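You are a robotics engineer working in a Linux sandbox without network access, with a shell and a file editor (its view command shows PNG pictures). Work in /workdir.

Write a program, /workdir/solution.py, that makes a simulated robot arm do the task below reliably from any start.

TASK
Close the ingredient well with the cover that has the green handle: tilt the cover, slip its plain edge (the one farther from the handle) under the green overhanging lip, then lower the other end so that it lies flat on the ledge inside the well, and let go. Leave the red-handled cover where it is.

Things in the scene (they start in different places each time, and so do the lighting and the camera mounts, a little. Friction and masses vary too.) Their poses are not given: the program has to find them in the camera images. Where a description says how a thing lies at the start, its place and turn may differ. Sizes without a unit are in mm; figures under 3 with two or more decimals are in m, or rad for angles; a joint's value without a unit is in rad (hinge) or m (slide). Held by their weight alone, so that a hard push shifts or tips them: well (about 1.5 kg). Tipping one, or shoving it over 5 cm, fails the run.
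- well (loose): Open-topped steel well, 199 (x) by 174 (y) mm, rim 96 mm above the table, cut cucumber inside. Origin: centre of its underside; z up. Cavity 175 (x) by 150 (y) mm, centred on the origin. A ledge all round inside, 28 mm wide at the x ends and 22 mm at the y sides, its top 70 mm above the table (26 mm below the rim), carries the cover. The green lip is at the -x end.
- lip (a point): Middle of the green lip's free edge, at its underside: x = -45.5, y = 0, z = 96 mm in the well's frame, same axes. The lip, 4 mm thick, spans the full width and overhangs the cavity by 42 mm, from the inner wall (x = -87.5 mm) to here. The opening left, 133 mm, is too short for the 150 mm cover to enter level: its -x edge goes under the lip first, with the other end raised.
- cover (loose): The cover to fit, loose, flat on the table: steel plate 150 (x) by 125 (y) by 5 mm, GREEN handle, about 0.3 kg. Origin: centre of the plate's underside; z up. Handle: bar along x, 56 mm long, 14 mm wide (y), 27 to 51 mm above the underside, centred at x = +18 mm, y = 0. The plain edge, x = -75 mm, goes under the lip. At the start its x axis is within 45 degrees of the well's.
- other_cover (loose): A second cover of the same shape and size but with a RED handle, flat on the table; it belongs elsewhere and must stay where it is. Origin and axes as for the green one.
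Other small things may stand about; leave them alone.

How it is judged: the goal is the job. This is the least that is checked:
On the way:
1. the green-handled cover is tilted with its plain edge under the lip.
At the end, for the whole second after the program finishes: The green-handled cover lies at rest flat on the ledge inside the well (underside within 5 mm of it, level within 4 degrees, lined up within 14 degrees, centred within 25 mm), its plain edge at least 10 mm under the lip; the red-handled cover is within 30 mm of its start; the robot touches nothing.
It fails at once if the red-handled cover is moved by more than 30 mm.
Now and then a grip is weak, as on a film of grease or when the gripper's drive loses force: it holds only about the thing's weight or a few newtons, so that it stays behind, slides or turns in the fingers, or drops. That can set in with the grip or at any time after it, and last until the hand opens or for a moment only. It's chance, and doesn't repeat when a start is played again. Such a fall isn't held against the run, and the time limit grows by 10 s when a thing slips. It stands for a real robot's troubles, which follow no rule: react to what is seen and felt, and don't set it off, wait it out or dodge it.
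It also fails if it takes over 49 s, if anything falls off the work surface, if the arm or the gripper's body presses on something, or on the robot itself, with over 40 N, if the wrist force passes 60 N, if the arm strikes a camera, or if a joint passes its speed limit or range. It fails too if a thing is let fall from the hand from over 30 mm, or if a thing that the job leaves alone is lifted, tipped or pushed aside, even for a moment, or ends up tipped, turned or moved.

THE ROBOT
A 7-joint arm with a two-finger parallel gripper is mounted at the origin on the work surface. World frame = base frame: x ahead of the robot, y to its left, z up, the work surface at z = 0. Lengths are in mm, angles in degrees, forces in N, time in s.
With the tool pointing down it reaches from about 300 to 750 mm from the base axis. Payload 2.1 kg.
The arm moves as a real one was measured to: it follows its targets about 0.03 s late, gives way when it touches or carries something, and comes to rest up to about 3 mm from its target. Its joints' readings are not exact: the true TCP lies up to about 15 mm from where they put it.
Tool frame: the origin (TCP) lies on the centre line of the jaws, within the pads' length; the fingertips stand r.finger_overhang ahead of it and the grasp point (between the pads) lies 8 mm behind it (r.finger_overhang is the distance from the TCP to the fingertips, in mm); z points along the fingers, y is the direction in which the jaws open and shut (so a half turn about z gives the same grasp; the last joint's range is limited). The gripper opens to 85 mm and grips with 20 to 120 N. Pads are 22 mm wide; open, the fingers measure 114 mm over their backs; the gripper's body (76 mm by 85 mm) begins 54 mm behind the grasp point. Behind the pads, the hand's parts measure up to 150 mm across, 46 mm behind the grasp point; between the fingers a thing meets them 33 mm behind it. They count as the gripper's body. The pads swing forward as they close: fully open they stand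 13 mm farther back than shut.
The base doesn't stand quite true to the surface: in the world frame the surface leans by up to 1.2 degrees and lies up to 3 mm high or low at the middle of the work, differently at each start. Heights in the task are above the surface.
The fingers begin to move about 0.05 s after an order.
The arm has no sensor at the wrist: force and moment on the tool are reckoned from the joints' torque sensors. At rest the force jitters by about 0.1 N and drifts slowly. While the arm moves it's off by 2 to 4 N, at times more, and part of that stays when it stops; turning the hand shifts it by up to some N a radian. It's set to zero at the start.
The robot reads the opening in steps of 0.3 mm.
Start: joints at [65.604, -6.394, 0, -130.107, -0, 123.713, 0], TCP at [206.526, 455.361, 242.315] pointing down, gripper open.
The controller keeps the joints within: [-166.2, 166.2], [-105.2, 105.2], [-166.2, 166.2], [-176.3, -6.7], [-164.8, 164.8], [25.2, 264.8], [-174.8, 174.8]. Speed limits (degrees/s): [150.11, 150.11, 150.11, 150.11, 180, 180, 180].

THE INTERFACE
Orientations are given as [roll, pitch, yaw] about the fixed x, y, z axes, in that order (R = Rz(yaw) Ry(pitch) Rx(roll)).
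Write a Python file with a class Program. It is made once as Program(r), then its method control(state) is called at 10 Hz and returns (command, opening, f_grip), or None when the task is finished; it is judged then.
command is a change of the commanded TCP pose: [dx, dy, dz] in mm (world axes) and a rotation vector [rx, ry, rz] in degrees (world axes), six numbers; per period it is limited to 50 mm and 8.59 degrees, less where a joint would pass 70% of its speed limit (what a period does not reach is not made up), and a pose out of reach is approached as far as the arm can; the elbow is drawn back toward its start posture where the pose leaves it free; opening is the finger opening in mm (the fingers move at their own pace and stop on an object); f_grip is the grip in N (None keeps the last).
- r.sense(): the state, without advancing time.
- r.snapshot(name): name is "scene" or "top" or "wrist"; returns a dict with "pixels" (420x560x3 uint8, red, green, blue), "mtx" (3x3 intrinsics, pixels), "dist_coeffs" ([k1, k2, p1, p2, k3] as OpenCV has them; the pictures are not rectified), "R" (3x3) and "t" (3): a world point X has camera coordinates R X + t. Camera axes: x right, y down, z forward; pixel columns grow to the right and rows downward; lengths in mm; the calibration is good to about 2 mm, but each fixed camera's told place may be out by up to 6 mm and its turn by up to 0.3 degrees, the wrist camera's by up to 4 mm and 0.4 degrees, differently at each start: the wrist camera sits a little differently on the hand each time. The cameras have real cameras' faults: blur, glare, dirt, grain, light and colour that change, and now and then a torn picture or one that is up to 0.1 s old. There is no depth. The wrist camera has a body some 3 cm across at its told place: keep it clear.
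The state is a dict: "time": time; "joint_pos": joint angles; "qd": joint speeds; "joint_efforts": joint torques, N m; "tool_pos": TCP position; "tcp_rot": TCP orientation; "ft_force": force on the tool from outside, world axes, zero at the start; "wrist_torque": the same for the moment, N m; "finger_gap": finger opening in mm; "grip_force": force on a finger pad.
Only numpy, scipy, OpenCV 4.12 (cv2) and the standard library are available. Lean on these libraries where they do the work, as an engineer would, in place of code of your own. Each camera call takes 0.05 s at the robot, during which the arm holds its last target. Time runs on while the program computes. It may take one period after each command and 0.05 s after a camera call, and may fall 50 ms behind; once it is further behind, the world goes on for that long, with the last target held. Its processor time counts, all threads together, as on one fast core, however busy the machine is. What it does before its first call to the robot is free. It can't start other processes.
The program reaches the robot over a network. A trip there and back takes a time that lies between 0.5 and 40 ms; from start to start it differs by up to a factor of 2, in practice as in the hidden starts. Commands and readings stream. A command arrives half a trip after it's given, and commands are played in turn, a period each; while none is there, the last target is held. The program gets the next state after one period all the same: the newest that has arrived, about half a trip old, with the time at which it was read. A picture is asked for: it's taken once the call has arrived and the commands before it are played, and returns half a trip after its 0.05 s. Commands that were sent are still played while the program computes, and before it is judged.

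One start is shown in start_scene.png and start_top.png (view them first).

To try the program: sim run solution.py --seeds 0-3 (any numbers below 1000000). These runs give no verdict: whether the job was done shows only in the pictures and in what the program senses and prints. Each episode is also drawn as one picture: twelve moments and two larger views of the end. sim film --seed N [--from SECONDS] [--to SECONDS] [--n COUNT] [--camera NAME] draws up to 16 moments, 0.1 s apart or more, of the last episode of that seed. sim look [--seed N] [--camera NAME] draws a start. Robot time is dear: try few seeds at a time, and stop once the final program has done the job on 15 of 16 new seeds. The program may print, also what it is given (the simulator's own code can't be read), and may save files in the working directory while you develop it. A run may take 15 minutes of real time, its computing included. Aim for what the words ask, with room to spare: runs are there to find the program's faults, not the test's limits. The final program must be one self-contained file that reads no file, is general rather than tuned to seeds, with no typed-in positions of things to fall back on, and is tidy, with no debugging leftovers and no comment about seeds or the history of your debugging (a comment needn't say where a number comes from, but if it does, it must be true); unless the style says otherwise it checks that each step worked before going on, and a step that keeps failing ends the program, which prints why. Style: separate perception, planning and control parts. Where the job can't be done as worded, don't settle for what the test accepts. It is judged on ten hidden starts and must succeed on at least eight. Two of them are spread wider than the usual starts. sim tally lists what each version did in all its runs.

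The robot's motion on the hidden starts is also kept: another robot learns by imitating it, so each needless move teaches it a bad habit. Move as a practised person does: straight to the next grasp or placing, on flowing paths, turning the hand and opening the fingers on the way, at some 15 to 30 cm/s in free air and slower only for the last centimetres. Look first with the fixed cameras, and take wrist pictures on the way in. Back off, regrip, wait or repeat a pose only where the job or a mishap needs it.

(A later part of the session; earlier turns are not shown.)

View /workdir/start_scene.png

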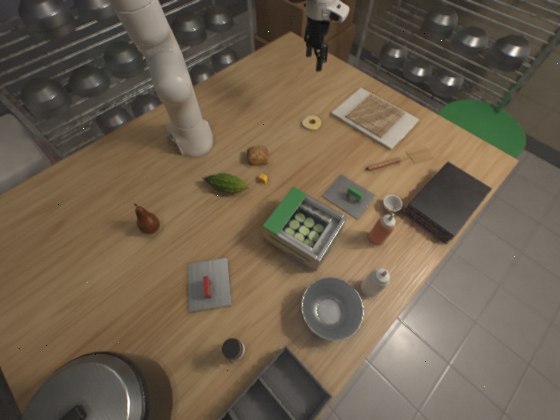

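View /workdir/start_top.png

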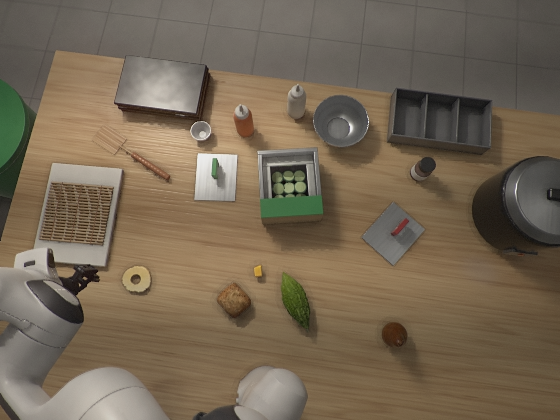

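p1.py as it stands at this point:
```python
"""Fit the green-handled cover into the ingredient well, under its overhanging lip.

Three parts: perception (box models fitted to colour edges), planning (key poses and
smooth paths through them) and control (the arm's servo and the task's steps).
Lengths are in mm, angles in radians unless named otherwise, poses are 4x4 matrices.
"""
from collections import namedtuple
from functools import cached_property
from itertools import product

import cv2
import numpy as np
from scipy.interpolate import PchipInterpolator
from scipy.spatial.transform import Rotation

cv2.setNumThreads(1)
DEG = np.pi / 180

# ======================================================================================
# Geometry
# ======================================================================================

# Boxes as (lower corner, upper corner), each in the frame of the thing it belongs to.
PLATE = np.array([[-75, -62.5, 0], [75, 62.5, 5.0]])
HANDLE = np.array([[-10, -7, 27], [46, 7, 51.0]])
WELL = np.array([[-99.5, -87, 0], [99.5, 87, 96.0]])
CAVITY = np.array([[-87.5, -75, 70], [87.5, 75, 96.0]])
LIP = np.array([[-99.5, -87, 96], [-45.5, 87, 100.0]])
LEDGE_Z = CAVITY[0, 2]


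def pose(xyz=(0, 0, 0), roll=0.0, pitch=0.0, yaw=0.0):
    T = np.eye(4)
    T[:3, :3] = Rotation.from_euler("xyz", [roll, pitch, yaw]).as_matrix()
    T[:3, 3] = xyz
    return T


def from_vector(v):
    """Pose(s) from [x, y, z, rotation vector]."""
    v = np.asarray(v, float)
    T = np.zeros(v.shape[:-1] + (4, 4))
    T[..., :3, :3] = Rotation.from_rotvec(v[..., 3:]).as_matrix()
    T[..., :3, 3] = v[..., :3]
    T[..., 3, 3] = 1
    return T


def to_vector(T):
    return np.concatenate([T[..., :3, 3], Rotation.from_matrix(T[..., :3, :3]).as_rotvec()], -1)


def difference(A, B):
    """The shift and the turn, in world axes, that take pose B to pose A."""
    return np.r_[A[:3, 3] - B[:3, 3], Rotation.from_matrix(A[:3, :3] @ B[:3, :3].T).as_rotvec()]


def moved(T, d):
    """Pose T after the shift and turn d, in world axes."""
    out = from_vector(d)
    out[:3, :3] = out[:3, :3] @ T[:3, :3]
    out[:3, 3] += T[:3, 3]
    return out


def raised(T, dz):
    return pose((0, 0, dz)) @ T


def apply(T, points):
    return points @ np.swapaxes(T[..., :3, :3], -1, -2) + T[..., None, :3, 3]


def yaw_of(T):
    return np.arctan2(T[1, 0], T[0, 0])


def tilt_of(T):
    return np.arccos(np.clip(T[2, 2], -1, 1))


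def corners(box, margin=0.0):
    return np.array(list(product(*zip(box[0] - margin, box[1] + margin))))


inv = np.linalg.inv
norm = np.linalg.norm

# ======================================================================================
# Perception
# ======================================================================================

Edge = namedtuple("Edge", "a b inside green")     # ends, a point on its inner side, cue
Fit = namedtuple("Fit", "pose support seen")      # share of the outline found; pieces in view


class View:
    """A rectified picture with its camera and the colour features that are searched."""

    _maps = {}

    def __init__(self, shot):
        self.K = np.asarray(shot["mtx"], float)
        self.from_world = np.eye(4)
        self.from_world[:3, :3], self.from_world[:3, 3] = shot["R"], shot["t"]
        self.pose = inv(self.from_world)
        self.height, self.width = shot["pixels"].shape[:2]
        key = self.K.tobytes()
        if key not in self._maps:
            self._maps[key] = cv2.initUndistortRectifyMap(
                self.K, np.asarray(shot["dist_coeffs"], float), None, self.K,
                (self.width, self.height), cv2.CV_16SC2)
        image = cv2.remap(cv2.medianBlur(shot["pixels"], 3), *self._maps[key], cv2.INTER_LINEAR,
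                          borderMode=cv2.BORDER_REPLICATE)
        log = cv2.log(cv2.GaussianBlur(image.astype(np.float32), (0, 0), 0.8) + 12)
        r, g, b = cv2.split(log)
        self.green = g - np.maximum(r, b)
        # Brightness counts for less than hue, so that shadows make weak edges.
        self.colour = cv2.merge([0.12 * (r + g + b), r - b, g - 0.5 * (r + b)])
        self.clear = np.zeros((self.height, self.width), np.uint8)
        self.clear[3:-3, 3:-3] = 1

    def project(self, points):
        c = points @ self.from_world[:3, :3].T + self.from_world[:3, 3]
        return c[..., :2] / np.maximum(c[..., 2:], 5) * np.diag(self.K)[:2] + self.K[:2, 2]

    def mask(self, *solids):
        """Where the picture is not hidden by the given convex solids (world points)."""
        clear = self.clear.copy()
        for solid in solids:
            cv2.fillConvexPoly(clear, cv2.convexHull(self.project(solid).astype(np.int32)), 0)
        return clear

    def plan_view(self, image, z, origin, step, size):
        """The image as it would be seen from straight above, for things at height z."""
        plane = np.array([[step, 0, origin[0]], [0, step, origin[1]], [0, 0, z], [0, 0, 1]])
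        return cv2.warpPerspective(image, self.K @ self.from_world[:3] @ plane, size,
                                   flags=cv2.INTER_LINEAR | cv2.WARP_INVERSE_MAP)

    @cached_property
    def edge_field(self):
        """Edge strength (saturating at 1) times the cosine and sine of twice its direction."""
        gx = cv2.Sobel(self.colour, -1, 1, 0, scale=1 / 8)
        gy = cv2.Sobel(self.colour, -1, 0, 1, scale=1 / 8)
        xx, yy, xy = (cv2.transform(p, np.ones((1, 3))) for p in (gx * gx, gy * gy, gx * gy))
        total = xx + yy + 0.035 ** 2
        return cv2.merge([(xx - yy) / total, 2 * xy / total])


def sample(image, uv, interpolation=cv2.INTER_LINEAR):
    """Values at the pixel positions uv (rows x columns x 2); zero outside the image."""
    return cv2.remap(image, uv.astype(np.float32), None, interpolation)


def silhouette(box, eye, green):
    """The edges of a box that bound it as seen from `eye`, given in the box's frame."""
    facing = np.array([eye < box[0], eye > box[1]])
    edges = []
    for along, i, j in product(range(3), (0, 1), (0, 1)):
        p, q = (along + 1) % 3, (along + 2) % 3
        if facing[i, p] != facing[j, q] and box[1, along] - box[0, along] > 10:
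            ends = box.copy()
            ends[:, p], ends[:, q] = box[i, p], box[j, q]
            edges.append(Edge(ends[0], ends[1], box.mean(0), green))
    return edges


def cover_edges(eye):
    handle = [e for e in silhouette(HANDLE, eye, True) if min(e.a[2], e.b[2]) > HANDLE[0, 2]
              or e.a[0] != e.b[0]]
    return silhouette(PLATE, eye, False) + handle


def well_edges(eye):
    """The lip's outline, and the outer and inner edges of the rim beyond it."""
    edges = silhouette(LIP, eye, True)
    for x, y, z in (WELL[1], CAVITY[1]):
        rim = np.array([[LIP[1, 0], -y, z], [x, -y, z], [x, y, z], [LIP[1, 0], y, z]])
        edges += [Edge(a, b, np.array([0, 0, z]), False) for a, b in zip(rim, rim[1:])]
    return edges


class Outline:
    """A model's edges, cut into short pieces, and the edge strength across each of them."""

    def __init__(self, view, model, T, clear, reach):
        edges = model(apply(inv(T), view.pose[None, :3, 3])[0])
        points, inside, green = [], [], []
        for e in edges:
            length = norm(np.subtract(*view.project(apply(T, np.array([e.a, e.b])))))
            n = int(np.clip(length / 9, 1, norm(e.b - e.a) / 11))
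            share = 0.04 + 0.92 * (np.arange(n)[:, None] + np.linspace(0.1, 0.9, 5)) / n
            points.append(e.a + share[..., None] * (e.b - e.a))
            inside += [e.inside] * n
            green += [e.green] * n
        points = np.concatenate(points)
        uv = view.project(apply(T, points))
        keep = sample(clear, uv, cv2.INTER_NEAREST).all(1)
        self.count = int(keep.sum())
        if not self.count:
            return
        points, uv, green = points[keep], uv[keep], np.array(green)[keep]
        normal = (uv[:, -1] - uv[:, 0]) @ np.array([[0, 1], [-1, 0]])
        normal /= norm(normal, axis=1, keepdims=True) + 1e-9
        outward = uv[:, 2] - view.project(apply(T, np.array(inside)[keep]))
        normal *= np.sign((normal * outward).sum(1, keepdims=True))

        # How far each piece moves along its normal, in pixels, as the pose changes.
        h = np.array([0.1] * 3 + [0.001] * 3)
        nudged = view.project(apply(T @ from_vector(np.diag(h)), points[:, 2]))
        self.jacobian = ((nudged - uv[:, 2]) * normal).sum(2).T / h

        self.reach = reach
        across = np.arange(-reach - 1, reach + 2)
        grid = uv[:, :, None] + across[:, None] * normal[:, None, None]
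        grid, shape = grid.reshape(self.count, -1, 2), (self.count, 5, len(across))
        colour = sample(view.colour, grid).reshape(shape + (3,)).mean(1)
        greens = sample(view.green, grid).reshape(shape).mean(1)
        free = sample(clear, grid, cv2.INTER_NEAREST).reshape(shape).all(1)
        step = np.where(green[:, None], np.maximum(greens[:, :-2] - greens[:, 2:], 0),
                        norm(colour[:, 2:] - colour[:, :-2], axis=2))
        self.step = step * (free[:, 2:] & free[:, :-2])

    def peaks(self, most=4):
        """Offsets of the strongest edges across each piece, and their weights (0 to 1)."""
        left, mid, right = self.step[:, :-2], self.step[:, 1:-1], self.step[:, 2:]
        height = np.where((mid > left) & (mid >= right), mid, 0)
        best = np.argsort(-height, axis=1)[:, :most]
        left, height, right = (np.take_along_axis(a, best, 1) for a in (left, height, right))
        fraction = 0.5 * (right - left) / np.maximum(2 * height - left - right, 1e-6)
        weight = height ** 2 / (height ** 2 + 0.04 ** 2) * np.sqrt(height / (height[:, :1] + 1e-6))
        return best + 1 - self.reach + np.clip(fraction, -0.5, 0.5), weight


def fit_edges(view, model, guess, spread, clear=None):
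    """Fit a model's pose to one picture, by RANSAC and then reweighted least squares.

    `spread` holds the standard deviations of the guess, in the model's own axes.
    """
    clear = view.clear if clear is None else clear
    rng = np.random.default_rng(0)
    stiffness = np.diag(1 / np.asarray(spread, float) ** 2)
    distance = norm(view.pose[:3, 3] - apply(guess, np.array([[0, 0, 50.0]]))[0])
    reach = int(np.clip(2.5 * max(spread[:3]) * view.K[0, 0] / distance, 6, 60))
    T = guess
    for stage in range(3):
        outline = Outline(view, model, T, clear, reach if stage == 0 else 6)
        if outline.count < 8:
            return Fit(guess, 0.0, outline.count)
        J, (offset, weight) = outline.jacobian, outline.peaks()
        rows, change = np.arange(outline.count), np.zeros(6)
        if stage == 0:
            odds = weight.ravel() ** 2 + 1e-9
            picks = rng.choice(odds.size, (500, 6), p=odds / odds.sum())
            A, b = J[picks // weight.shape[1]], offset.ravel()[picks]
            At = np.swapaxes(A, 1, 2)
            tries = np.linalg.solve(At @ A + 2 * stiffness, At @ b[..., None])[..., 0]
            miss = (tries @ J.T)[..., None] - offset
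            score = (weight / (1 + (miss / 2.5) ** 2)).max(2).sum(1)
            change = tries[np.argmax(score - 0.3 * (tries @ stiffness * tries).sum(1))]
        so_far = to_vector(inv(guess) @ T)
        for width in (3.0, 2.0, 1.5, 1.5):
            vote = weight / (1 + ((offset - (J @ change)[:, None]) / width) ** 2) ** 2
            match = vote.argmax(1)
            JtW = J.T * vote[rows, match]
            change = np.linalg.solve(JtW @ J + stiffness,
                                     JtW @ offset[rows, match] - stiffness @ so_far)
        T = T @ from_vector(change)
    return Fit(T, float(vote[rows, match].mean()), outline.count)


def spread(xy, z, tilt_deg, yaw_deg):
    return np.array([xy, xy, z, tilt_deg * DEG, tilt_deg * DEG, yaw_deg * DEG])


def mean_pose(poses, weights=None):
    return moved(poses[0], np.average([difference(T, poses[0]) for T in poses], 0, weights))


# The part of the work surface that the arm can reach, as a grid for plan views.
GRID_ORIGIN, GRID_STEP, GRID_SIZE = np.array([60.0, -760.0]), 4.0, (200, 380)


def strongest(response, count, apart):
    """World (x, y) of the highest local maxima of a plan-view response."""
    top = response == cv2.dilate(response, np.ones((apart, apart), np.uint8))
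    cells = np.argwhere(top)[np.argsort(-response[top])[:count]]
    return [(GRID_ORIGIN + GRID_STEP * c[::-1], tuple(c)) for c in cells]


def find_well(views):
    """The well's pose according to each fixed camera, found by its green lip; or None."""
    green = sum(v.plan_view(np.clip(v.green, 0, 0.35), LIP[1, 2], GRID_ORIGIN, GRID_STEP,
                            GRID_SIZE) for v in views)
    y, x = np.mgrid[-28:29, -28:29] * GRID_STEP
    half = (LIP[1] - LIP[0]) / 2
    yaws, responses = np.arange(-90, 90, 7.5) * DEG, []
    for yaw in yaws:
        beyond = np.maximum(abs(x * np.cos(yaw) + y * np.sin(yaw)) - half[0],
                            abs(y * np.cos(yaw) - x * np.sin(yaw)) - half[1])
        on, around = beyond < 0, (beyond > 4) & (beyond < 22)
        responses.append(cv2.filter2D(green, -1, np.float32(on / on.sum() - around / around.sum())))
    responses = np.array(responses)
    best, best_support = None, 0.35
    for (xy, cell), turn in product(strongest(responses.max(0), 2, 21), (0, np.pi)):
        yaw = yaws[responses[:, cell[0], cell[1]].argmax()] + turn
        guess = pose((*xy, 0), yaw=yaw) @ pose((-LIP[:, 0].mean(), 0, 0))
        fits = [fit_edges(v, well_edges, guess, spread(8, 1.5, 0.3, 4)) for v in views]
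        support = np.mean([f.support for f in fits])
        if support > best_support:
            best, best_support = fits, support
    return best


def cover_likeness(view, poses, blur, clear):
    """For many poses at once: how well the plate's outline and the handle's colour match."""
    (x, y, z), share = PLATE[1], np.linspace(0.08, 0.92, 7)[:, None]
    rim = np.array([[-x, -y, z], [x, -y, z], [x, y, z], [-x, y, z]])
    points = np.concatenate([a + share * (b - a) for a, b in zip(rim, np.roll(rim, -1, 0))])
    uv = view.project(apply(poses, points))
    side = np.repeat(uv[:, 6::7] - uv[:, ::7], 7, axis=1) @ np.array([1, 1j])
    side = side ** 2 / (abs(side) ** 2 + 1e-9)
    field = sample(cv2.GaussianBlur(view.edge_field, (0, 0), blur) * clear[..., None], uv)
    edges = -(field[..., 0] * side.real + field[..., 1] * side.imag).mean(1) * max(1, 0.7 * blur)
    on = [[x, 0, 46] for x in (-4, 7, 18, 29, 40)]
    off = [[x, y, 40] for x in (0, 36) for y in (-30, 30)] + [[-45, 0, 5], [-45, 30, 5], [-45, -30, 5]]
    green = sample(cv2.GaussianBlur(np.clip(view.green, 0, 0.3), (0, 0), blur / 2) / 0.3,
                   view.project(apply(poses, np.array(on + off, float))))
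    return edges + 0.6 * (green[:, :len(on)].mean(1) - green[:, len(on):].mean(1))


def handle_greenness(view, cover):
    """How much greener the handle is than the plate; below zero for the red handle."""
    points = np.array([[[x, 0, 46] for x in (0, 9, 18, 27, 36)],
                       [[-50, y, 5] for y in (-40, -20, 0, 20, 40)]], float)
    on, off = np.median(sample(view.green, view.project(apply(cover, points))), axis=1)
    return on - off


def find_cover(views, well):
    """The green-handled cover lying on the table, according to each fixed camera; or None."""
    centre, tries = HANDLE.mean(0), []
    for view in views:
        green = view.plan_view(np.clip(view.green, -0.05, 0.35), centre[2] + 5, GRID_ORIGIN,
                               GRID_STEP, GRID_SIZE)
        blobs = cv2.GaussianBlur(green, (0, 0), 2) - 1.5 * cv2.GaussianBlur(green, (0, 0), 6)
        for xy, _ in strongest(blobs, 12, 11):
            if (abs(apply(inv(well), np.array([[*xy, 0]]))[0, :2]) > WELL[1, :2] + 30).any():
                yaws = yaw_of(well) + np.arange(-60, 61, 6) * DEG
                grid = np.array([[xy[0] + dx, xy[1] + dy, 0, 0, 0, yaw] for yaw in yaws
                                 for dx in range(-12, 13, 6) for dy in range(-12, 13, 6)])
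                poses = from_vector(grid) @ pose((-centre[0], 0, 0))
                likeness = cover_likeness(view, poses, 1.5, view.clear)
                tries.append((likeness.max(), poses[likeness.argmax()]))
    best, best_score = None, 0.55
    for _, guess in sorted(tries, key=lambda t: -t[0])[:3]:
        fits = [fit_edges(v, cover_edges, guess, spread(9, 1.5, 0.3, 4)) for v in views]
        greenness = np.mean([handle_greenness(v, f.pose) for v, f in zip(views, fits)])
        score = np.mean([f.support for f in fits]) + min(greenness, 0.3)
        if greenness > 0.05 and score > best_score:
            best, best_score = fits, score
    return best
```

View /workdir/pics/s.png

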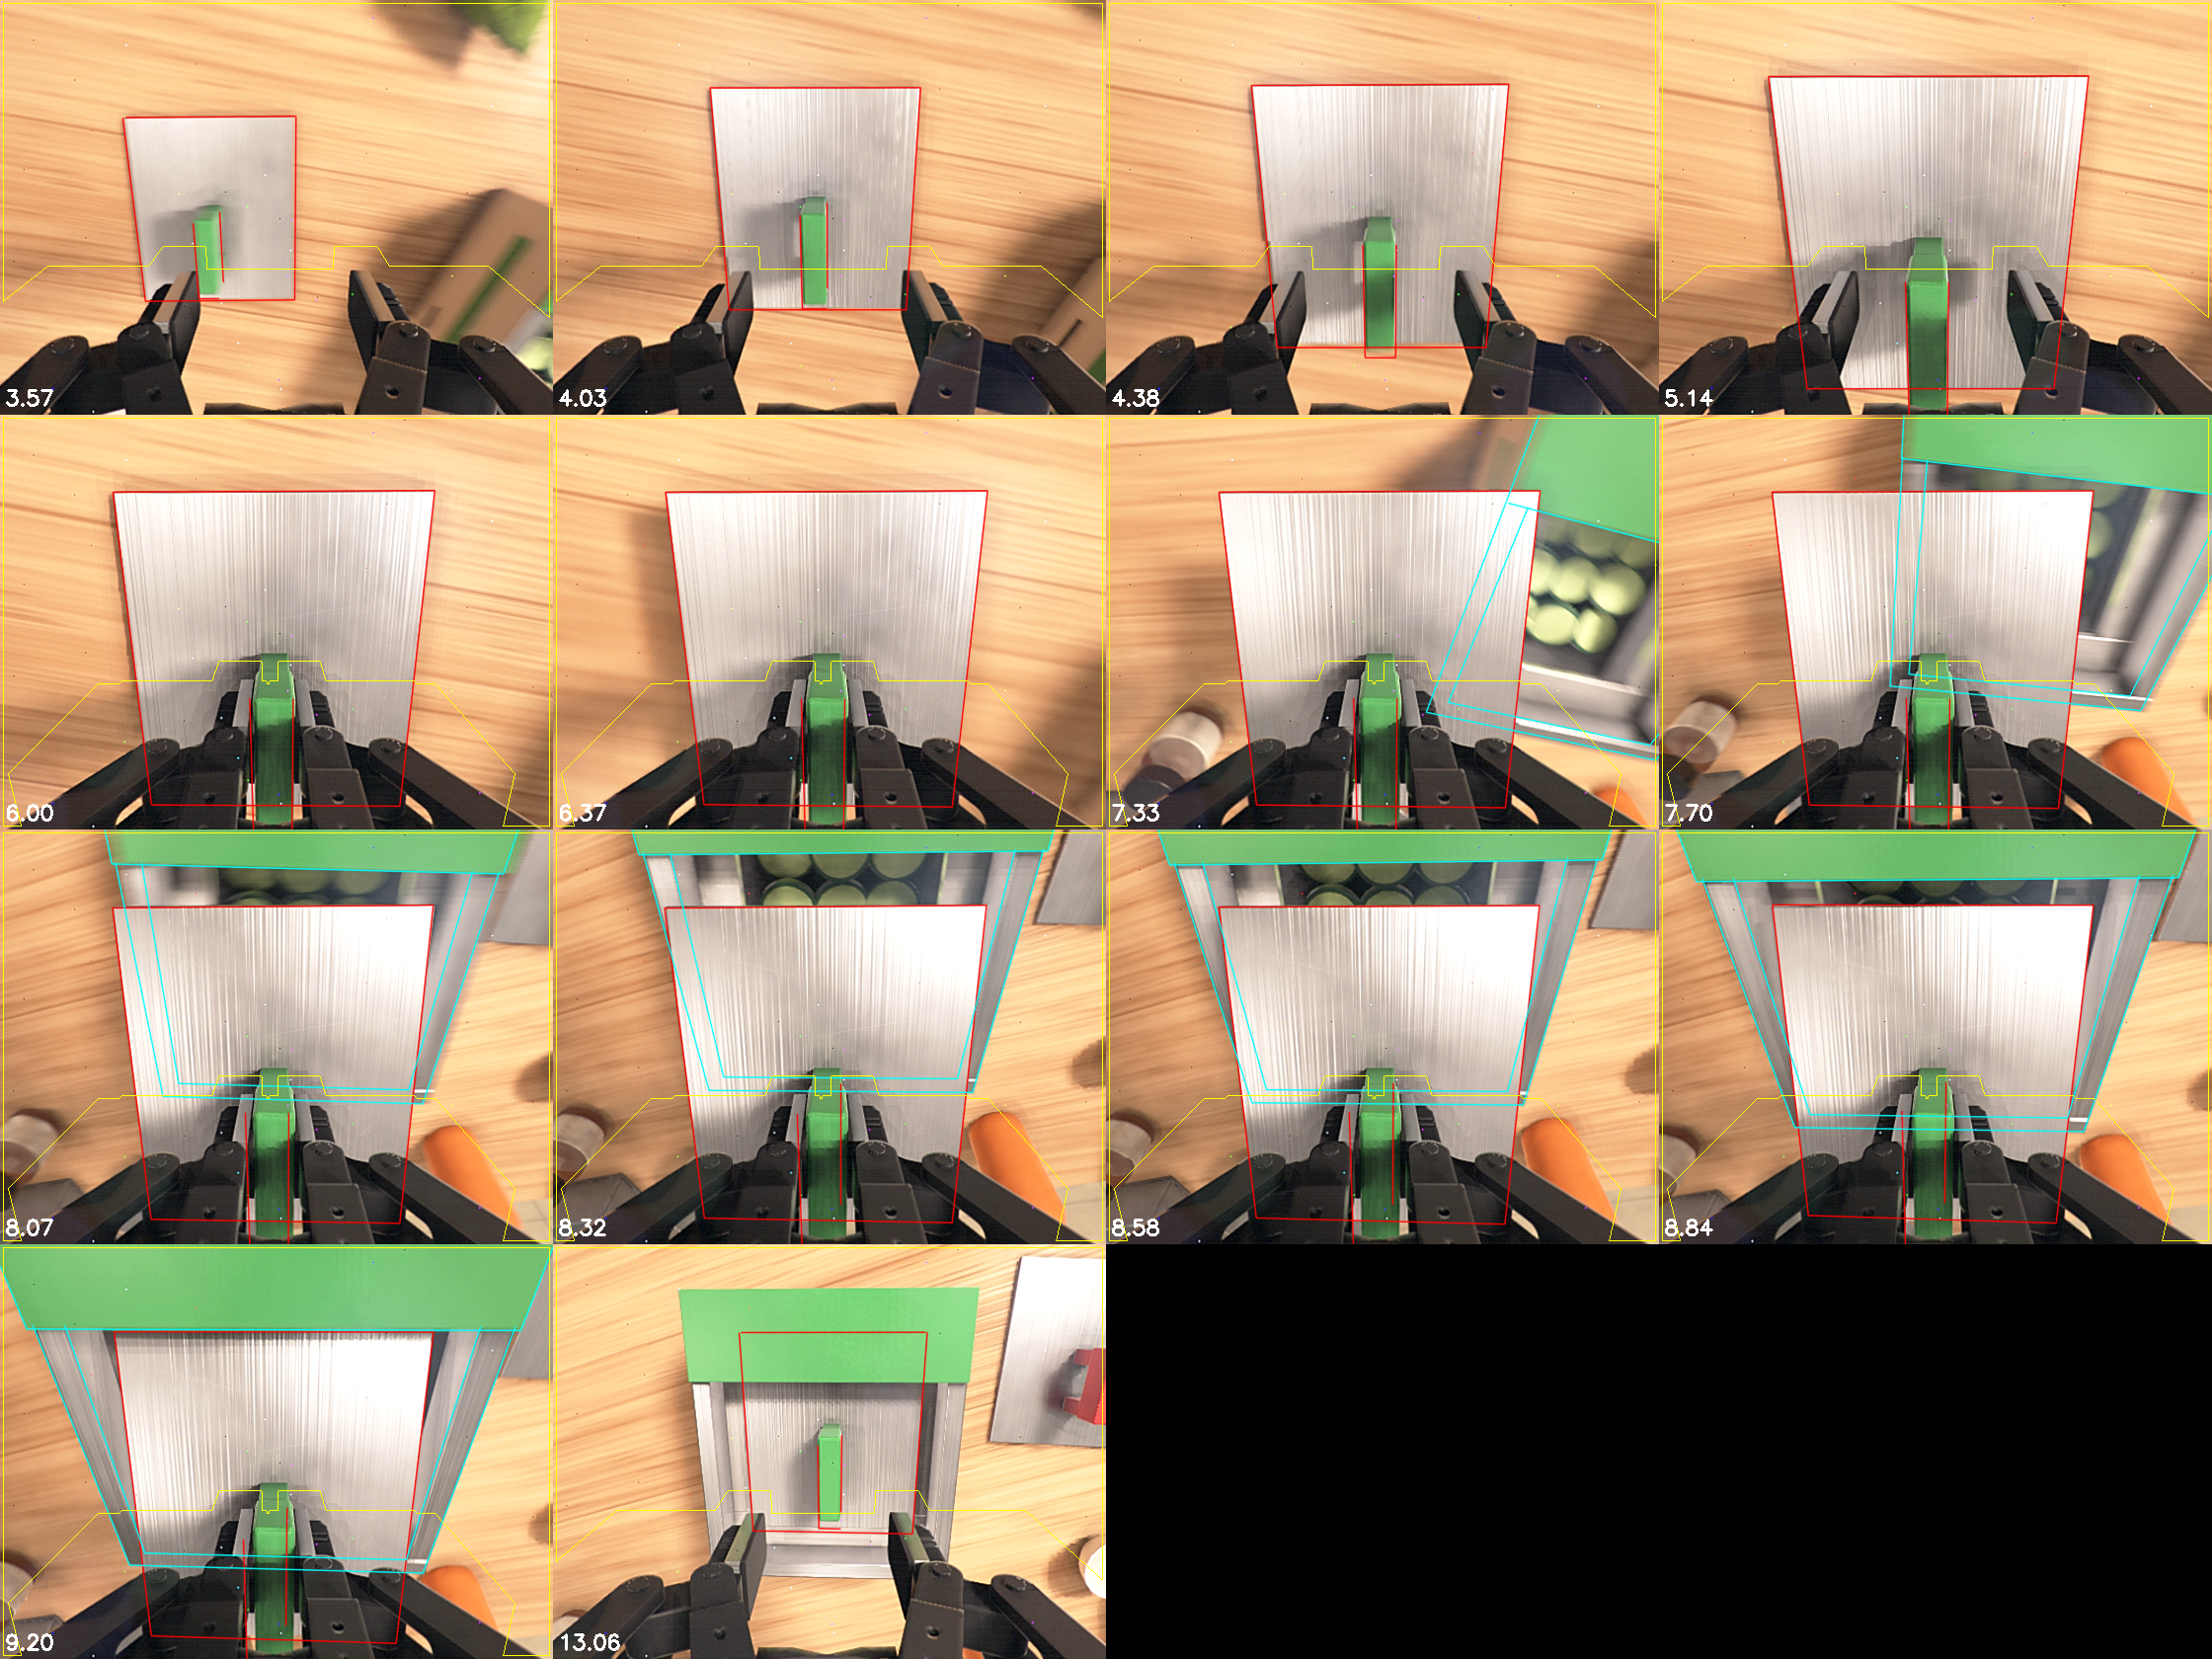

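```bash
cd /workdir; python3 - <<'E'
s=open('p1.py').read()
s=s.replace("from scipy.interpolate import PchipInterpolator","from scipy.interpolate import BSpline")
s=s.replace("LEDGE_Z = CAVITY[0, 2]\n","LEDGE_Z = CAVITY[0, 2]\nPLAIN_EDGE = np.array([[-75, -62.5, 0], [-75, 62.5, 0.0]])\n")
s=s.replace('''inv = np.linalg.inv
norm = np.linalg.norm
''','''inv = np.linalg.inv
norm = np.linalg.norm

GRIP_POINT = np.array([6, 0, 37.0])          # on the handle, nearly over the centre of mass
GRASP = pose(GRIP_POINT - [0, 0, 8], roll=np.pi)    # the tool in the cover's frame


def edge_is_in(cover, well):
    """Whether the cover's plain edge is down inside the well."""
    edge = apply(inv(well) @ cover, PLAIN_EDGE)
    return (abs(edge[:, :2].mean(0)) < CAVITY[1, :2]).all() and edge[:, 2].min() < WELL[1, 2] - 4


def is_seated(cover, well):
    """Whether the cover lies on the ledge, and not propped on the rim or the lip."""
    T = inv(well) @ cover
    return ((abs(T[:3, 3] - [0, 0, LEDGE_Z]) < [16, 16, 7]).all()
            and tilt_of(T) < 6 * DEG and abs(yaw_of(T)) < 13 * DEG)

''')
a=s.index("def cover_edges"); b=s.index("def well_edges")
s=s[:a]+'''def cover_edges(eye):
    """The outlines of the plate and of the handle's bar, but for the ends on its posts."""
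    bar = HANDLE + [[1, 0, 1], [-1, 0, -2]]         # its corners are rounded
    return silhouette(PLATE, eye, False) + [
        e for e in silhouette(bar, eye, True) if e.a[0] != e.b[0] or e.a[2] == bar[1, 2]]


'''+s[b:]
a=s.index("def cover_likeness"); b=s.index("def handle_greenness")
s=s[:a]+'''class Likeness:
    """Scores many cover poses at once, by the plate's outline and the handle's colour."""

    RIM = PLATE[1] * np.array([[-1, -1, 1], [1, -1, 1], [1, 1, 1], [-1, 1, 1]])
    OUTLINE = np.linspace(RIM, np.roll(RIM, -1, 0), 9, axis=1)[:, 1:-1].reshape(-1, 3)
    ON_HANDLE = np.array([[x, 0, 46.0] for x in (-4, 7, 18, 29, 40)])
    OFF_HANDLE = np.array([[-45, y, 5.0] for y in (-30, 0, 30)]
                          + [[x, y, 40] for x in (0, 36) for y in (-30, 30)])

    def __init__(self, view, blur):
        self.view = view
        self.field = cv2.GaussianBlur(view.edge_field * view.clear[..., None], (0, 0), blur)
        self.field *= max(1, 0.7 * blur)
        self.green = cv2.GaussianBlur(np.clip(view.green, 0, 0.3) / 0.3, (0, 0), blur / 2)

    def __call__(self, poses):
        uv, on, off = (self.view.project(apply(poses, points))
                       for points in (self.OUTLINE, self.ON_HANDLE, self.OFF_HANDLE))
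        side = np.repeat((uv[:, 6::7] - uv[:, ::7]) @ np.array([1, 1j]), 7, axis=1) ** 2
        side /= abs(side) + 1e-9
        field = sample(self.field, uv)
        edges = -(field[..., 0] * side.real + field[..., 1] * side.imag).mean(1)
        return edges + 0.6 * (sample(self.green, on).mean(1) - sample(self.green, off).mean(1))


'''+s[b:]
a=s.index("def find_cover")
s=s[:a]+'''def green_spots(view, z, count):
    """World (x, y) of the handle-sized green spots in a view, taken to be at height z."""
    green = view.plan_view(np.clip(view.green, -0.05, 0.35) * view.clear, z, GRID_ORIGIN,
                           GRID_STEP, GRID_SIZE)
    spots = cv2.GaussianBlur(green, (0, 0), 2) - 1.5 * cv2.GaussianBlur(green, (0, 0), 6)
    return [xy for xy, _ in strongest(spots, count, 11)]


def find_cover(views, well):
    """Each fixed camera's fit of the green-handled cover, flat on the table; or None."""
    yaws, shifts = yaw_of(well) + np.arange(-60, 61, 6) * DEG, range(-12, 13, 6)
    around = from_vector([[dx, dy, 0, 0, 0, yaw] for dx, dy, yaw in product(shifts, shifts, yaws)])
    around = around @ pose((-HANDLE[:, 0].mean(), 0, 0))
    tries = []
    for view in views:
        likeness = Likeness(view, 1.5)
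        for xy in green_spots(view, HANDLE[1, 2] - 6, 12):
            if (abs(apply(inv(well), np.array([[*xy, 0]]))[0, :2]) > WELL[1, :2] + 30).any():
                poses = pose((*xy, 0)) @ around
                scores = likeness(poses)
                tries.append((scores.max(), poses[scores.argmax()]))
    best, best_score = None, 0.65
    for _, guess in sorted(tries, key=lambda t: -t[0])[:3]:
        fits = [fit_edges(v, cover_edges, guess, spread(9, 1.5, 0.3, 4)) for v in views]
        greenness = np.mean([handle_greenness(v, f.pose) for v, f in zip(views, fits)])
        score = np.mean([f.support for f in fits]) + min(greenness, 0.3)
        if greenness > 0.05 and score > best_score:
            best, best_score = fits, score
    return best


def fallen_cover_guesses(views, yaw, rng):
    """Likely poses of a cover that may lie any way: an annealed search about green spots."""
    scorers = [[Likeness(v, blur * (2 if v.pose[2, 3] < 600 else 1)) for v in views]
               for blur in (2.5, 1.3)]
    centre, n, groups = pose(HANDLE.mean(0) + [0, 0, 6]), 1200, []
    for view in views:
        for xy in green_spots(view, 90, 5):
            ray = np.r_[xy, 90] - view.pose[:3, 3]
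            along = (rng.uniform(30, 160, (n, 1)) - view.pose[2, 3]) / ray[2]
            lean = rng.normal(0, 1, (n, 2)) * rng.choice([3, 15, 35], (n, 1)) * DEG
            turn = np.outer(rng.normal(yaw, 25 * DEG, n), [0, 0, 0, 0, 0, 1])
            groups.append(from_vector(np.c_[view.pose[:3, 3] + along * ray, lean, np.zeros(n)])
                          @ from_vector(turn))
    for size, level, kept in ((1, 0, 8), (0.7, 0, 6), (0.5, 0, 5), (0.3, 1, 4), (0.2, 1, 4)):
        ranked = []
        for poses in groups:
            scores = sum(likeness(poses @ inv(centre)) for likeness in scorers[level])
            order = np.argsort(-scores)[:25]
            ranked.append((scores[order[0]], poses[order]))
        ranked = [poses for _, poses in sorted(ranked, key=lambda r: -r[0])[:kept]]
        jitter = from_vector(rng.normal(0, size, (20, 25, 6)) * spread(6, 9, 8, 6))
        groups = [np.concatenate([poses, *(poses @ jitter)]) for poses in ranked]
    return [poses[0] @ inv(centre) for poses in ranked]


def hand_solids(tool, gap):
    """Convex solids, as world points, that hold the fingers and the gripper's body."""
    finger = corners(np.array([[-13, gap / 2 - 1, -35], [13, gap / 2 + 14, 12.0]]))
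    links = corners(np.array([[-18, gap / 2 + 2, -60], [18, gap / 2 + 30, -27.0]]))
    body = corners(np.array([[-22, -75, -70], [22, 75, -56.0]]))
    return [apply(tool, s) for s in (body, finger, links, finger * [1, -1, 1], links * [1, -1, 1])]


class Track:
    """A resting thing's pose, filtered over wrist pictures.

    A picture may be up to a period old, so it tells little along the camera's motion.
    """

    def __init__(self, T, doubt):
        self.pose, self.covariance, self.confirmed = T, doubt ** 2 * np.eye(3), False
        self.sightings = 0

    def update(self, T, motion):
        change, stale = difference(T, self.pose), 0.3 * np.outer(motion, motion)
        tolerance = np.linalg.solve(2.5 ** 2 * np.eye(3) + stale, change[:3]) @ change[:3]
        self.confirmed = self.sightings > 0 and tolerance < 4
        self.sightings += 1
        prior = self.covariance + 1.5 ** 2 * np.eye(3)
        gain = prior @ inv(prior + np.eye(3) + stale)
        self.pose = moved(self.pose, np.r_[gain @ change[:3], 0.75 * change[3:]])
        self.covariance = prior - gain @ prior


class Eyes:
    """Takes the pictures and keeps what is known of the well and the cover.

    Poses are kept as the wrist camera tells them: it shares the errors of the joints'
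    readings, so these cancel when the arm is sent there.
    """

    FIXED = ("top", "scene")

    def __init__(self, robot, arm):
        self.robot, self.arm = robot, arm
        self.rng = np.random.default_rng(0)
        self.mount = self.well = self.cover = None
        self.first_fits = None          # the cover at the start, by each fixed camera
        self.fixed_errors = None        # what to add to each fixed camera's positions
        self.held = self.gripped = None     # the cover in the tool's frame: now, and at the grip

    def survey(self):
        """Find both things with the fixed cameras. Returns the name of a missing one."""
        views = [View(self.robot.snapshot(name)) for name in self.FIXED]
        self.mount = inv(self.arm.pose) @ View(self.robot.snapshot("wrist")).pose
        wells = find_well(views)
        if not wells:
            return "well"
        self.well = Track(mean_pose(wells), 10)
        self.first_fits = find_cover(views, self.well.pose)
        if not self.first_fits:
            return "green-handled cover"
        self.cover = Track(mean_pose(self.first_fits), 10)
        return None

    def register(self):
        """Once the wrist camera has measured the cover, correct the fixed cameras by it."""
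        if self.fixed_errors is None:
            self.fixed_errors = [self.cover.pose[:3, 3] - f.pose[:3, 3] for f in self.first_fits]
            self.well.pose = pose(np.mean(self.fixed_errors, 0)) @ self.well.pose

    def wrist(self):
        """A wrist picture with the hand masked out, and the tool's pose that goes with it."""
        view = View(self.robot.snapshot("wrist"))
        tool = view.pose @ inv(self.mount)
        view.clear = view.mask(*hand_solids(tool, self.arm.gap))
        return view, tool

    def fit_cover(self, view, guess, doubt):
        well = self.well.pose
        hidden = [apply(well, corners(LIP, 2))] if edge_is_in(guess, well) else []
        return fit_edges(view, cover_edges, guess, doubt, view.mask(*hidden))

    def see_cover(self):
        """Refine the resting cover's pose."""
        view, _ = self.wrist()
        doubt = spread(6, 6, 1, 2) if self.cover.sightings else spread(11, 9, 1, 2)
        fit = self.fit_cover(view, self.cover.pose, doubt)
        if fit.support > 0.45 and fit.seen >= 14 and handle_greenness(view, fit.pose) > 0:
            self.cover.update(fit.pose, self.arm.motion)

    def see_well(self, view, cover):
        """Refine the well's pose from what the cover leaves visible."""
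        doubt = spread(6, 5, 0.6, 1.5) if self.well.sightings else spread(9, 7, 0.6, 1.5)
        fit = fit_edges(view, well_edges, self.well.pose, doubt,
                        view.mask(apply(cover, corners(PLATE, 3))))
        if fit.support > 0.4 and fit.seen >= 16:
            self.well.update(fit.pose, self.arm.motion)

    def see_grip(self):
        """Measure how the fingers hold the cover. Returns whether they do."""
        view, tool = self.wrist()
        fit = self.fit_cover(view, self.cover.pose, spread(4, 3, 1.5, 1.5))
        self.held = self.gripped = inv(tool) @ fit.pose
        return fit.support > 0.35

    def see_held(self, with_well):
        """Follow the cover in the fingers. Returns how far it has moved there, or None."""
        view, tool = self.wrist()
        before = self.held
        # The pads let it slide along them and turn about their normal, and little else.
        play = np.array([1, 0.3, 1, 0.1 * DEG, 0.7 * DEG, 0.1 * DEG])
        fit = self.fit_cover(view, tool @ before, play)
        if fit.support < 0.65:
            pivot = pose(GRIP_POINT)
            grid = product(range(-12, 13, 4), range(-28, 5, 4), np.arange(-36, 37, 4) * DEG)
            poses = tool @ before @ pivot @ from_vector(
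                [[x, 0, z, 0, pitch, 0] for x, z, pitch in grid]) @ inv(pivot)
            guess = poses[Likeness(view, 3)(poses).argmax()]
            other = self.fit_cover(view, guess, 3 * play)
            if other.support > fit.support + 0.15:
                fit = other
        if fit.support < 0.35:
            return None
        self.held = inv(tool) @ fit.pose
        if with_well:
            self.see_well(view, fit.pose)
        return norm(apply(self.held, PLAIN_EDGE) - apply(before, PLAIN_EDGE), axis=1).max()

    def slip(self):
        """How far the handle has slid in the fingers since the grip, and how far turned."""
        d = difference(self.held @ pose(GRIP_POINT), self.gripped @ pose(GRIP_POINT))
        return norm(d[:3]), norm(d[3:])

    def see_released(self, guess):
        """Look for the cover close to where it was left. Returns whether it is there."""
        view, _ = self.wrist()
        if edge_is_in(guess, self.well.pose):
            self.see_well(view, guess @ pose((35, 0, 0)))
        fit = self.fit_cover(view, guess, spread(4, 3, 2, 2))
        self.cover = Track(fit.pose, 4)
        return fit.support > 0.4 and fit.seen >= 14 and handle_greenness(view, fit.pose) > 0.08

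    def search(self, yaw):
        """Look for the cover anywhere, with all cameras. Returns whether it was found."""
        views = [self.wrist()[0]]
        for name, error in zip(self.FIXED, self.fixed_errors or np.zeros((2, 3))):
            shot = self.robot.snapshot(name)
            views.append(View({**shot, "t": shot["t"] - shot["R"] @ error}))
        best, best_score = None, 0.6
        for guess, view in product(fallen_cover_guesses(views, yaw, self.rng), views):
            fit = self.fit_cover(view, guess, spread(4, 5, 3, 3))
            greenness = handle_greenness(view, fit.pose)
            score = fit.support * min(fit.seen / 30, 1) + min(greenness, 0.25)
            score += 0.25 * (view is views[0])
            if fit.support > 0.4 and greenness > 0.08 and score > best_score:
                best, best_score = fit.pose, score
        if best is not None:
            self.cover = Track(best, 6)
        return best is not None

'''
s=s.replace('''def mean_pose(poses, weights=None):
    return moved(poses[0], np.average([difference(T, poses[0]) for T in poses], 0, weights))''','''def mean_pose(fits):
    first = fits[0].pose
    return moved(first, np.average([difference(f.pose, first) for f in fits], 0,
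                                   [f.support ** 2 + 1e-6 for f in fits]))''')
s=s.replace('''"""The well's pose according to each fixed camera, found by its green lip; or None."""''','''"""Each fixed camera's fit of the well, which is found by its green lip; or None."""''')
s+='''
# ======================================================================================
# Planning
# ======================================================================================

PERIOD = 0.1
FREE_SPEED = 280.0

# A control point of a path: the speed to pass it at, and where near it to take pictures
# (0 where the path starts to bend toward it, 1 where the path leaves it behind).
Key = namedtuple("Key", "pose speed looks", defaults=[()])


class Path:
    """A smooth tool path (a quadratic B-spline) whose keys may be revised on the way."""

    ACCELERATION, BRAKING = 700.0, 500.0
    TURN_RADIUS = 200.0         # a turn counts as the arc it makes at this radius

    def __init__(self, start, keys):
        self.start, self.bends = start, max(len(keys) - 1, 1)
        self.looks = [i + share for i, key in enumerate(keys) for share in key.looks]
        self.u, self.speed, self.residual = 0.0, 0.0, np.zeros(6)
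        self._shape(keys)

    def _shape(self, keys):
        degree = min(len(keys), 2)
        points = [np.zeros(6)] + [difference(key.pose, self.start) for key in keys]
        knots = np.r_[[0] * degree, np.arange(self.bends + 1), [self.bends] * degree]
        self.curve = BSpline(knots, np.array(points), degree)
        self.grid = np.linspace(0, self.bends, 30 * self.bends + 1)
        steps = np.diff(self.curve(self.grid), axis=0)
        self.length = np.r_[0, np.cumsum(np.hypot(
            norm(steps[:, :3], axis=1), self.TURN_RADIUS * norm(steps[:, 3:], axis=1)) + 1e-6)]
        self.limit = np.interp(self.grid, np.r_[np.arange(len(keys) - 1) + 0.5, self.bends],
                               [key.speed for key in keys])
        self.limit[-1] = min(self.limit[-1], 15)

    def revise(self, keys):
        """Take new keys; the step that this makes in the path fades over a few periods."""
        before = self.curve(self.u)
        self._shape(keys)
        self.residual += before - self.curve(self.u)

    @property
    def done(self):
        return self.u >= self.bends and norm(self.residual[:3]) < 1

    def look_due(self):
        due = [u for u in self.looks if u <= self.u]
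        self.looks = self.looks[len(due):]
        return bool(due)

    def advance(self, wait=False):
        """The pose for the next period."""
        s = np.interp(self.u, self.grid, self.length)
        ahead = self.grid >= self.u
        room = np.maximum(self.length[ahead] - s - self.speed * PERIOD / 2, 0)
        allowed = np.sqrt(self.limit[ahead] ** 2 + 2 * self.BRAKING * room).min()
        self.speed = 0.0 if wait else min(self.speed + self.ACCELERATION * PERIOD, allowed)
        self.u = np.interp(s + self.speed * PERIOD, self.length, self.grid)
        self.residual *= 0.5
        return moved(self.start, self.curve(self.u) + self.residual)


def flat_offset(A, B):
    """The horizontal vector from B to A."""
    return (A[:3, 3] - B[:3, 3]) * [1, 1, 0]


def tilted(x, z, tilt_deg):
    """The cover in the well's frame: plain edge at (x, z), the other end raised."""
    return pose((x, 0, z), pitch=-tilt_deg * DEG) @ pose((-PLATE[0, 0], 0, 0))


def reach_route(start, cover):
    """Tool keys down to the handle. Pictures are taken as it comes into view."""
    def above(height):
        return cover @ pose((0, 0, height)) @ GRASP

    back = flat_offset(start, above(110))
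    keys = [Key(above(55), 110, (0.25,)), Key(above(0), 60)]
    if norm(back) > 90:
        corner = pose(back * min(130 / norm(back), 0.6) + [0, 0, 55]) @ above(120)
        return [Key(corner, FREE_SPEED), Key(above(120), 170, (0.0, 0.65)), *keys]
    return [keys[0]._replace(looks=(0.1, 0.4)), keys[1]]


def carry_route(cover, well):
    """Cover keys up from where it lies and across, to hang tilted over the opening."""
    over = well @ tilted(-30, 130, 20)
    way = flat_offset(over, cover)
    if norm(way) < 150:
        return [Key(raised(cover, max(over[2, 3] - cover[2, 3], 25)), 140, (0.3, 0.9)),
                Key(over, 100, (0.4,))]
    way /= norm(way)
    level = pose((*cover[:2, 3], well[2, 3] + 150), yaw=yaw_of(cover))
    return [Key(raised(cover, max(level[2, 3] - cover[2, 3] - 25, 25)), 220, (0.2,)),
            Key(pose(75 * way) @ level, FREE_SPEED),
            Key(pose(-70 * way + [0, 0, 10]) @ over, 230, (0.65,)),
            Key(over, 100, (0.4,))]


# The way in, as (x and z of the plain edge, tilt, speed, looks). The edge runs about
# midway between the ledge and the lip until it is home; then the raised end comes down.
WAY_IN = [(-30, 80, 22, 65, (0.0, 0.7)), (-64, 77, 19, 65, (0.5,)), (-75, 76, 13, 80, ()),
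          (-75, 74, 0, 60, ())]


def fitting_route(cover, well):
    """Cover keys from where it is to just above the ledge."""
    way_in = [Key(well @ tilted(*k[:3]), *k[3:]) for k in WAY_IN]
    if not edge_is_in(cover, well):
        return carry_route(cover, well) + way_in
    x = np.clip(apply(inv(well) @ cover, PLAIN_EDGE)[:, 0].mean(), -64, -30)
    freed = Key(well @ tilted(x, 78, 19), 50, (0.5,))
    return [freed, freed._replace(looks=())] + way_in[1:]


def resting_route(cover, well, home):
    """Cover keys to the nearest safe place to let go: in the well's mouth, or back home."""
    if norm(flat_offset(cover, well)) < 110:
        x = apply(inv(well) @ cover, PLAIN_EDGE)[:, 0].mean()
        if edge_is_in(cover, well) and x < -55:
            return [Key(well @ tilted(*k[:3]), k[3]) for k in WAY_IN[2:]]
        rest = well @ tilted(-33, LEDGE_Z + 3, 12)
    else:
        rest = raised(home, 3)
    height = cover[2, 3] - rest[2, 3]
    if norm(flat_offset(cover, rest)) < 15 or height < 10:
        return [Key(rest, 110)]
    return [Key(raised(rest, height), 180), Key(raised(rest, 0.6 * height), 140), Key(rest, 80)]


def can_grasp(cover):
    """Whether the handle faces up enough for the hand to reach it clear of the table."""
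    lowest = min(s[:, 2].min() for s in hand_solids(cover @ GRASP, 50))
    return tilt_of(cover) < 62 * DEG and lowest > -8


# ======================================================================================
# Control
# ======================================================================================

class Mishap(Exception):
    """A step went wrong in a way that another try may mend."""


class Arm:
    """Turns tool poses into commands, and keeps the readings."""

    OPEN, GRIP_FORCE = 50.0, 70.0

    def __init__(self):
        self.pose = self.target = self.bias = self.force = None
        self.gap = self.grip = None
        self.opening = self.OPEN
        self.step = np.zeros(6)

    def read(self, state):
        self.pose = pose(state["tool_pos"], *np.asarray(state["tcp_rot"]) * DEG)
        self.gap, self.grip = state["finger_gap"], state["grip_force"]
        force = np.asarray(state["ft_force"])
        if self.target is None:
            self.target, self.bias = self.pose, force
        self.force = force - self.bias          # the reading's slow drift is taken off
        self.bias = self.bias + 0.08 * self.force
        if norm(self.force) < 5:
            self._keep_in_step()

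    def _keep_in_step(self):
        """Motion that the controller cut short is not made up: move our target with it."""
        error = difference(self.pose, self.target)
        for part, slack in ((slice(0, 3), 7.0), (slice(3, 6), 2 * DEG)):
            size = norm(error[part]) + 1e-9
            error[part] *= 0.5 * max(1 - (slack + 1.2 * norm(self.step[part])) / size, 0)
        self.target = moved(self.target, error)

    def command(self, goal):
        step = difference(goal, self.target)
        self.step = step / max(1, norm(step[:3]) / 40, norm(step[3:]) / (8 * DEG))
        self.target = moved(self.target, self.step)
        return np.r_[self.step[:3], self.step[3:] / DEG], self.opening, self.GRIP_FORCE

    @property
    def motion(self):
        return self.step[:3]

    @property
    def holding(self):
        """Whether the fingers stand at about the handle's width."""
        return self.opening == 0 and 9 < self.gap < 19

    @property
    def struck(self):
        return norm(self.force) > 12 + 0.4 * norm(self.motion)


class Program:
    """The task's steps. Each is a generator that yields one tool pose per period."""

    TRIES = 4

    def __init__(self, r):
        self.arm = Arm()
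        self.eyes = Eyes(r, self.arm)
        self.home = None            # where the cover lay on the table at the start
        self.steps = self.task()

    def control(self, state):
        self.arm.read(state)
        goal = next(self.steps, None)
        return None if goal is None else self.arm.command(goal)

    def task(self):
        for _ in range(self.TRIES):
            missing = self.eyes.survey()
            if not missing:
                break
        else:
            print(f"Stopped: cannot find the {missing}.")
            return
        for _ in range(self.TRIES):
            try:
                yield from self.pick()
                yield from self.fit()
            except Mishap as mishap:
                print(f"Mishap: {mishap}.")
                yield from self.brake()
                if self.arm.holding:
                    yield from self.set_down()
            if not (yield from self.let_go_and_look()):
                print("Stopped: cannot find the cover again.")
                return
            if is_seated(self.eyes.cover.pose, self.eyes.well.pose):
                print("Done: the cover lies on the ledge, under the lip.")
                return
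            if not can_grasp(self.eyes.cover.pose):
                print("Stopped: the cover lies so that its handle is out of reach.")
                return
        print(f"Stopped: the cover is not seated after {self.TRIES} tries.")

    def pick(self):
        """Reach for the handle, guided by wrist pictures, and grip it."""
        arm, eyes = self.arm, self.eyes
        start, waits = arm.target, 0
        eyes.held = None
        path = Path(start, reach_route(start, eyes.cover.pose))
        while not path.done:
            if arm.struck:
                raise Mishap("the hand touched something on the way to the handle")
            unsure = not path.looks and not eyes.cover.confirmed
            if path.look_due() or unsure:
                eyes.see_cover()
                path.revise(reach_route(start, eyes.cover.pose, path.bends))
            unsure = not path.looks and not eyes.cover.confirmed
            waits += unsure
            if waits > 6:
                raise Mishap("the wrist camera does not find the cover where expected")
            yield path.advance(wait=unsure)
        eyes.register()
        if self.home is None:
            self.home = eyes.cover.pose
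        arm.opening = 0
        for _ in range(8):
            yield arm.target
            if arm.grip > 0.6 * arm.GRIP_FORCE:
                break
        if not (arm.holding and arm.grip > 0.3 * arm.GRIP_FORCE
                and (eyes.see_grip() or eyes.see_grip())):
            arm.opening, eyes.held = arm.OPEN, None
            raise Mishap("no firm grip on the handle")

    def fit(self):
        """Carry the cover over, slip it under the lip and lower it, watching it in the hand."""
        arm, eyes = self.arm, self.eyes
        origin = arm.target @ eyes.held
        plan = fitting_route(origin, eyes.well.pose)
        path = Path(arm.target, self.tool_keys(plan))
        uneasy, blind, waits = False, 0, 0
        while not path.done:
            if not arm.holding:
                raise Mishap("the cover slipped out of the fingers")
            if arm.struck:
                raise Mishap("the cover caught on something")
            cover = arm.target @ eyes.held
            near = norm(flat_offset(cover, eyes.well.pose)) < 170
            outside = not edge_is_in(cover, eyes.well.pose)
            entering = path.u >= path.bends - len(WAY_IN) + 1 and outside
            if (path.look_due() or uneasy or arm.grip < 0.3 * arm.GRIP_FORCE
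                    or (entering and not eyes.well.confirmed)):
                shift = eyes.see_held(with_well=near and outside)
                blind = blind + 1 if shift is None else 0
                uneasy = shift is None or shift > 2.5
                slid, turned = eyes.slip()
                if slid > 9 or turned > 10 * DEG:
                    raise Mishap(f"the cover slid {slid:.0f} mm and turned "
                                 f"{turned / DEG:.0f} degrees in the fingers")
                path.revise(self.tool_keys(fitting_route(origin, eyes.well.pose, plan)))
            wait = entering and (uneasy or not eyes.well.confirmed)
            waits += wait
            if blind > 4 or waits > 8:
                raise Mishap("the wrist camera cannot make out the cover and the well")
            yield path.advance(wait)
        yield from self.touch_down()

    def tool_keys(self, cover_keys):
        return [key._replace(pose=key.pose @ inv(self.eyes.held)) for key in cover_keys]

    def touch_down(self):
        """Creep down until what is under the cover bears it."""
        arm = self.arm
        for _ in range(6):
            if arm.force[2] > 3.5:
                break
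            yield raised(arm.target, -2)

    def brake(self):
        """Come to rest: smoothly in free air, and giving way after a touch."""
        if self.arm.struck:
            yield moved(self.arm.pose, -0.5 * self.arm.step)
        else:
            while norm(self.arm.motion) > 6:
                yield moved(self.arm.target, 0.5 * self.arm.step)

    def move(self, keys, until=lambda: False):
        path = Path(self.arm.target, keys)
        while not path.done:
            yield path.advance()
            if until():
                yield from self.brake()
                break

    def set_down(self):
        """Put a badly held cover where it can be let go and gripped anew."""
        arm, eyes = self.arm, self.eyes
        eyes.see_held(with_well=False)
        route = resting_route(arm.target @ eyes.held, eyes.well.pose, self.home)
        yield from self.move(self.tool_keys(route), until=lambda: arm.struck or not arm.holding)
        if arm.holding:
            yield from self.touch_down()

    def let_go_and_look(self):
        """Open, draw back and find the cover. Returns whether it was found."""
        arm, eyes = self.arm, self.eyes
        guess = arm.pose @ eyes.held if arm.holding else eyes.cover.pose
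        arm.opening = arm.OPEN
        for _ in range(8):
            if arm.gap > 22:
                break
            yield arm.target
        rise = (guess @ GRASP)[2, 3] + 85 - arm.target[2, 3]
        if rise > 10:
            yield from self.move([Key(arm.target @ pose((0, 0, -rise)), 200)])
        if eyes.see_released(guess) or eyes.see_released(guess):
            return True
        lookout = pose((*arm.target[:2, 3], eyes.well.pose[2, 3] + 260), np.pi, 0, yaw_of(arm.target))
        yield from self.move([Key(lookout, FREE_SPEED)])
        for _ in range(3):
            yield arm.target
            if eyes.search(yaw_of(arm.target)):
                return True
        return False
'''
open('solution.py','w').write(s)
E
```

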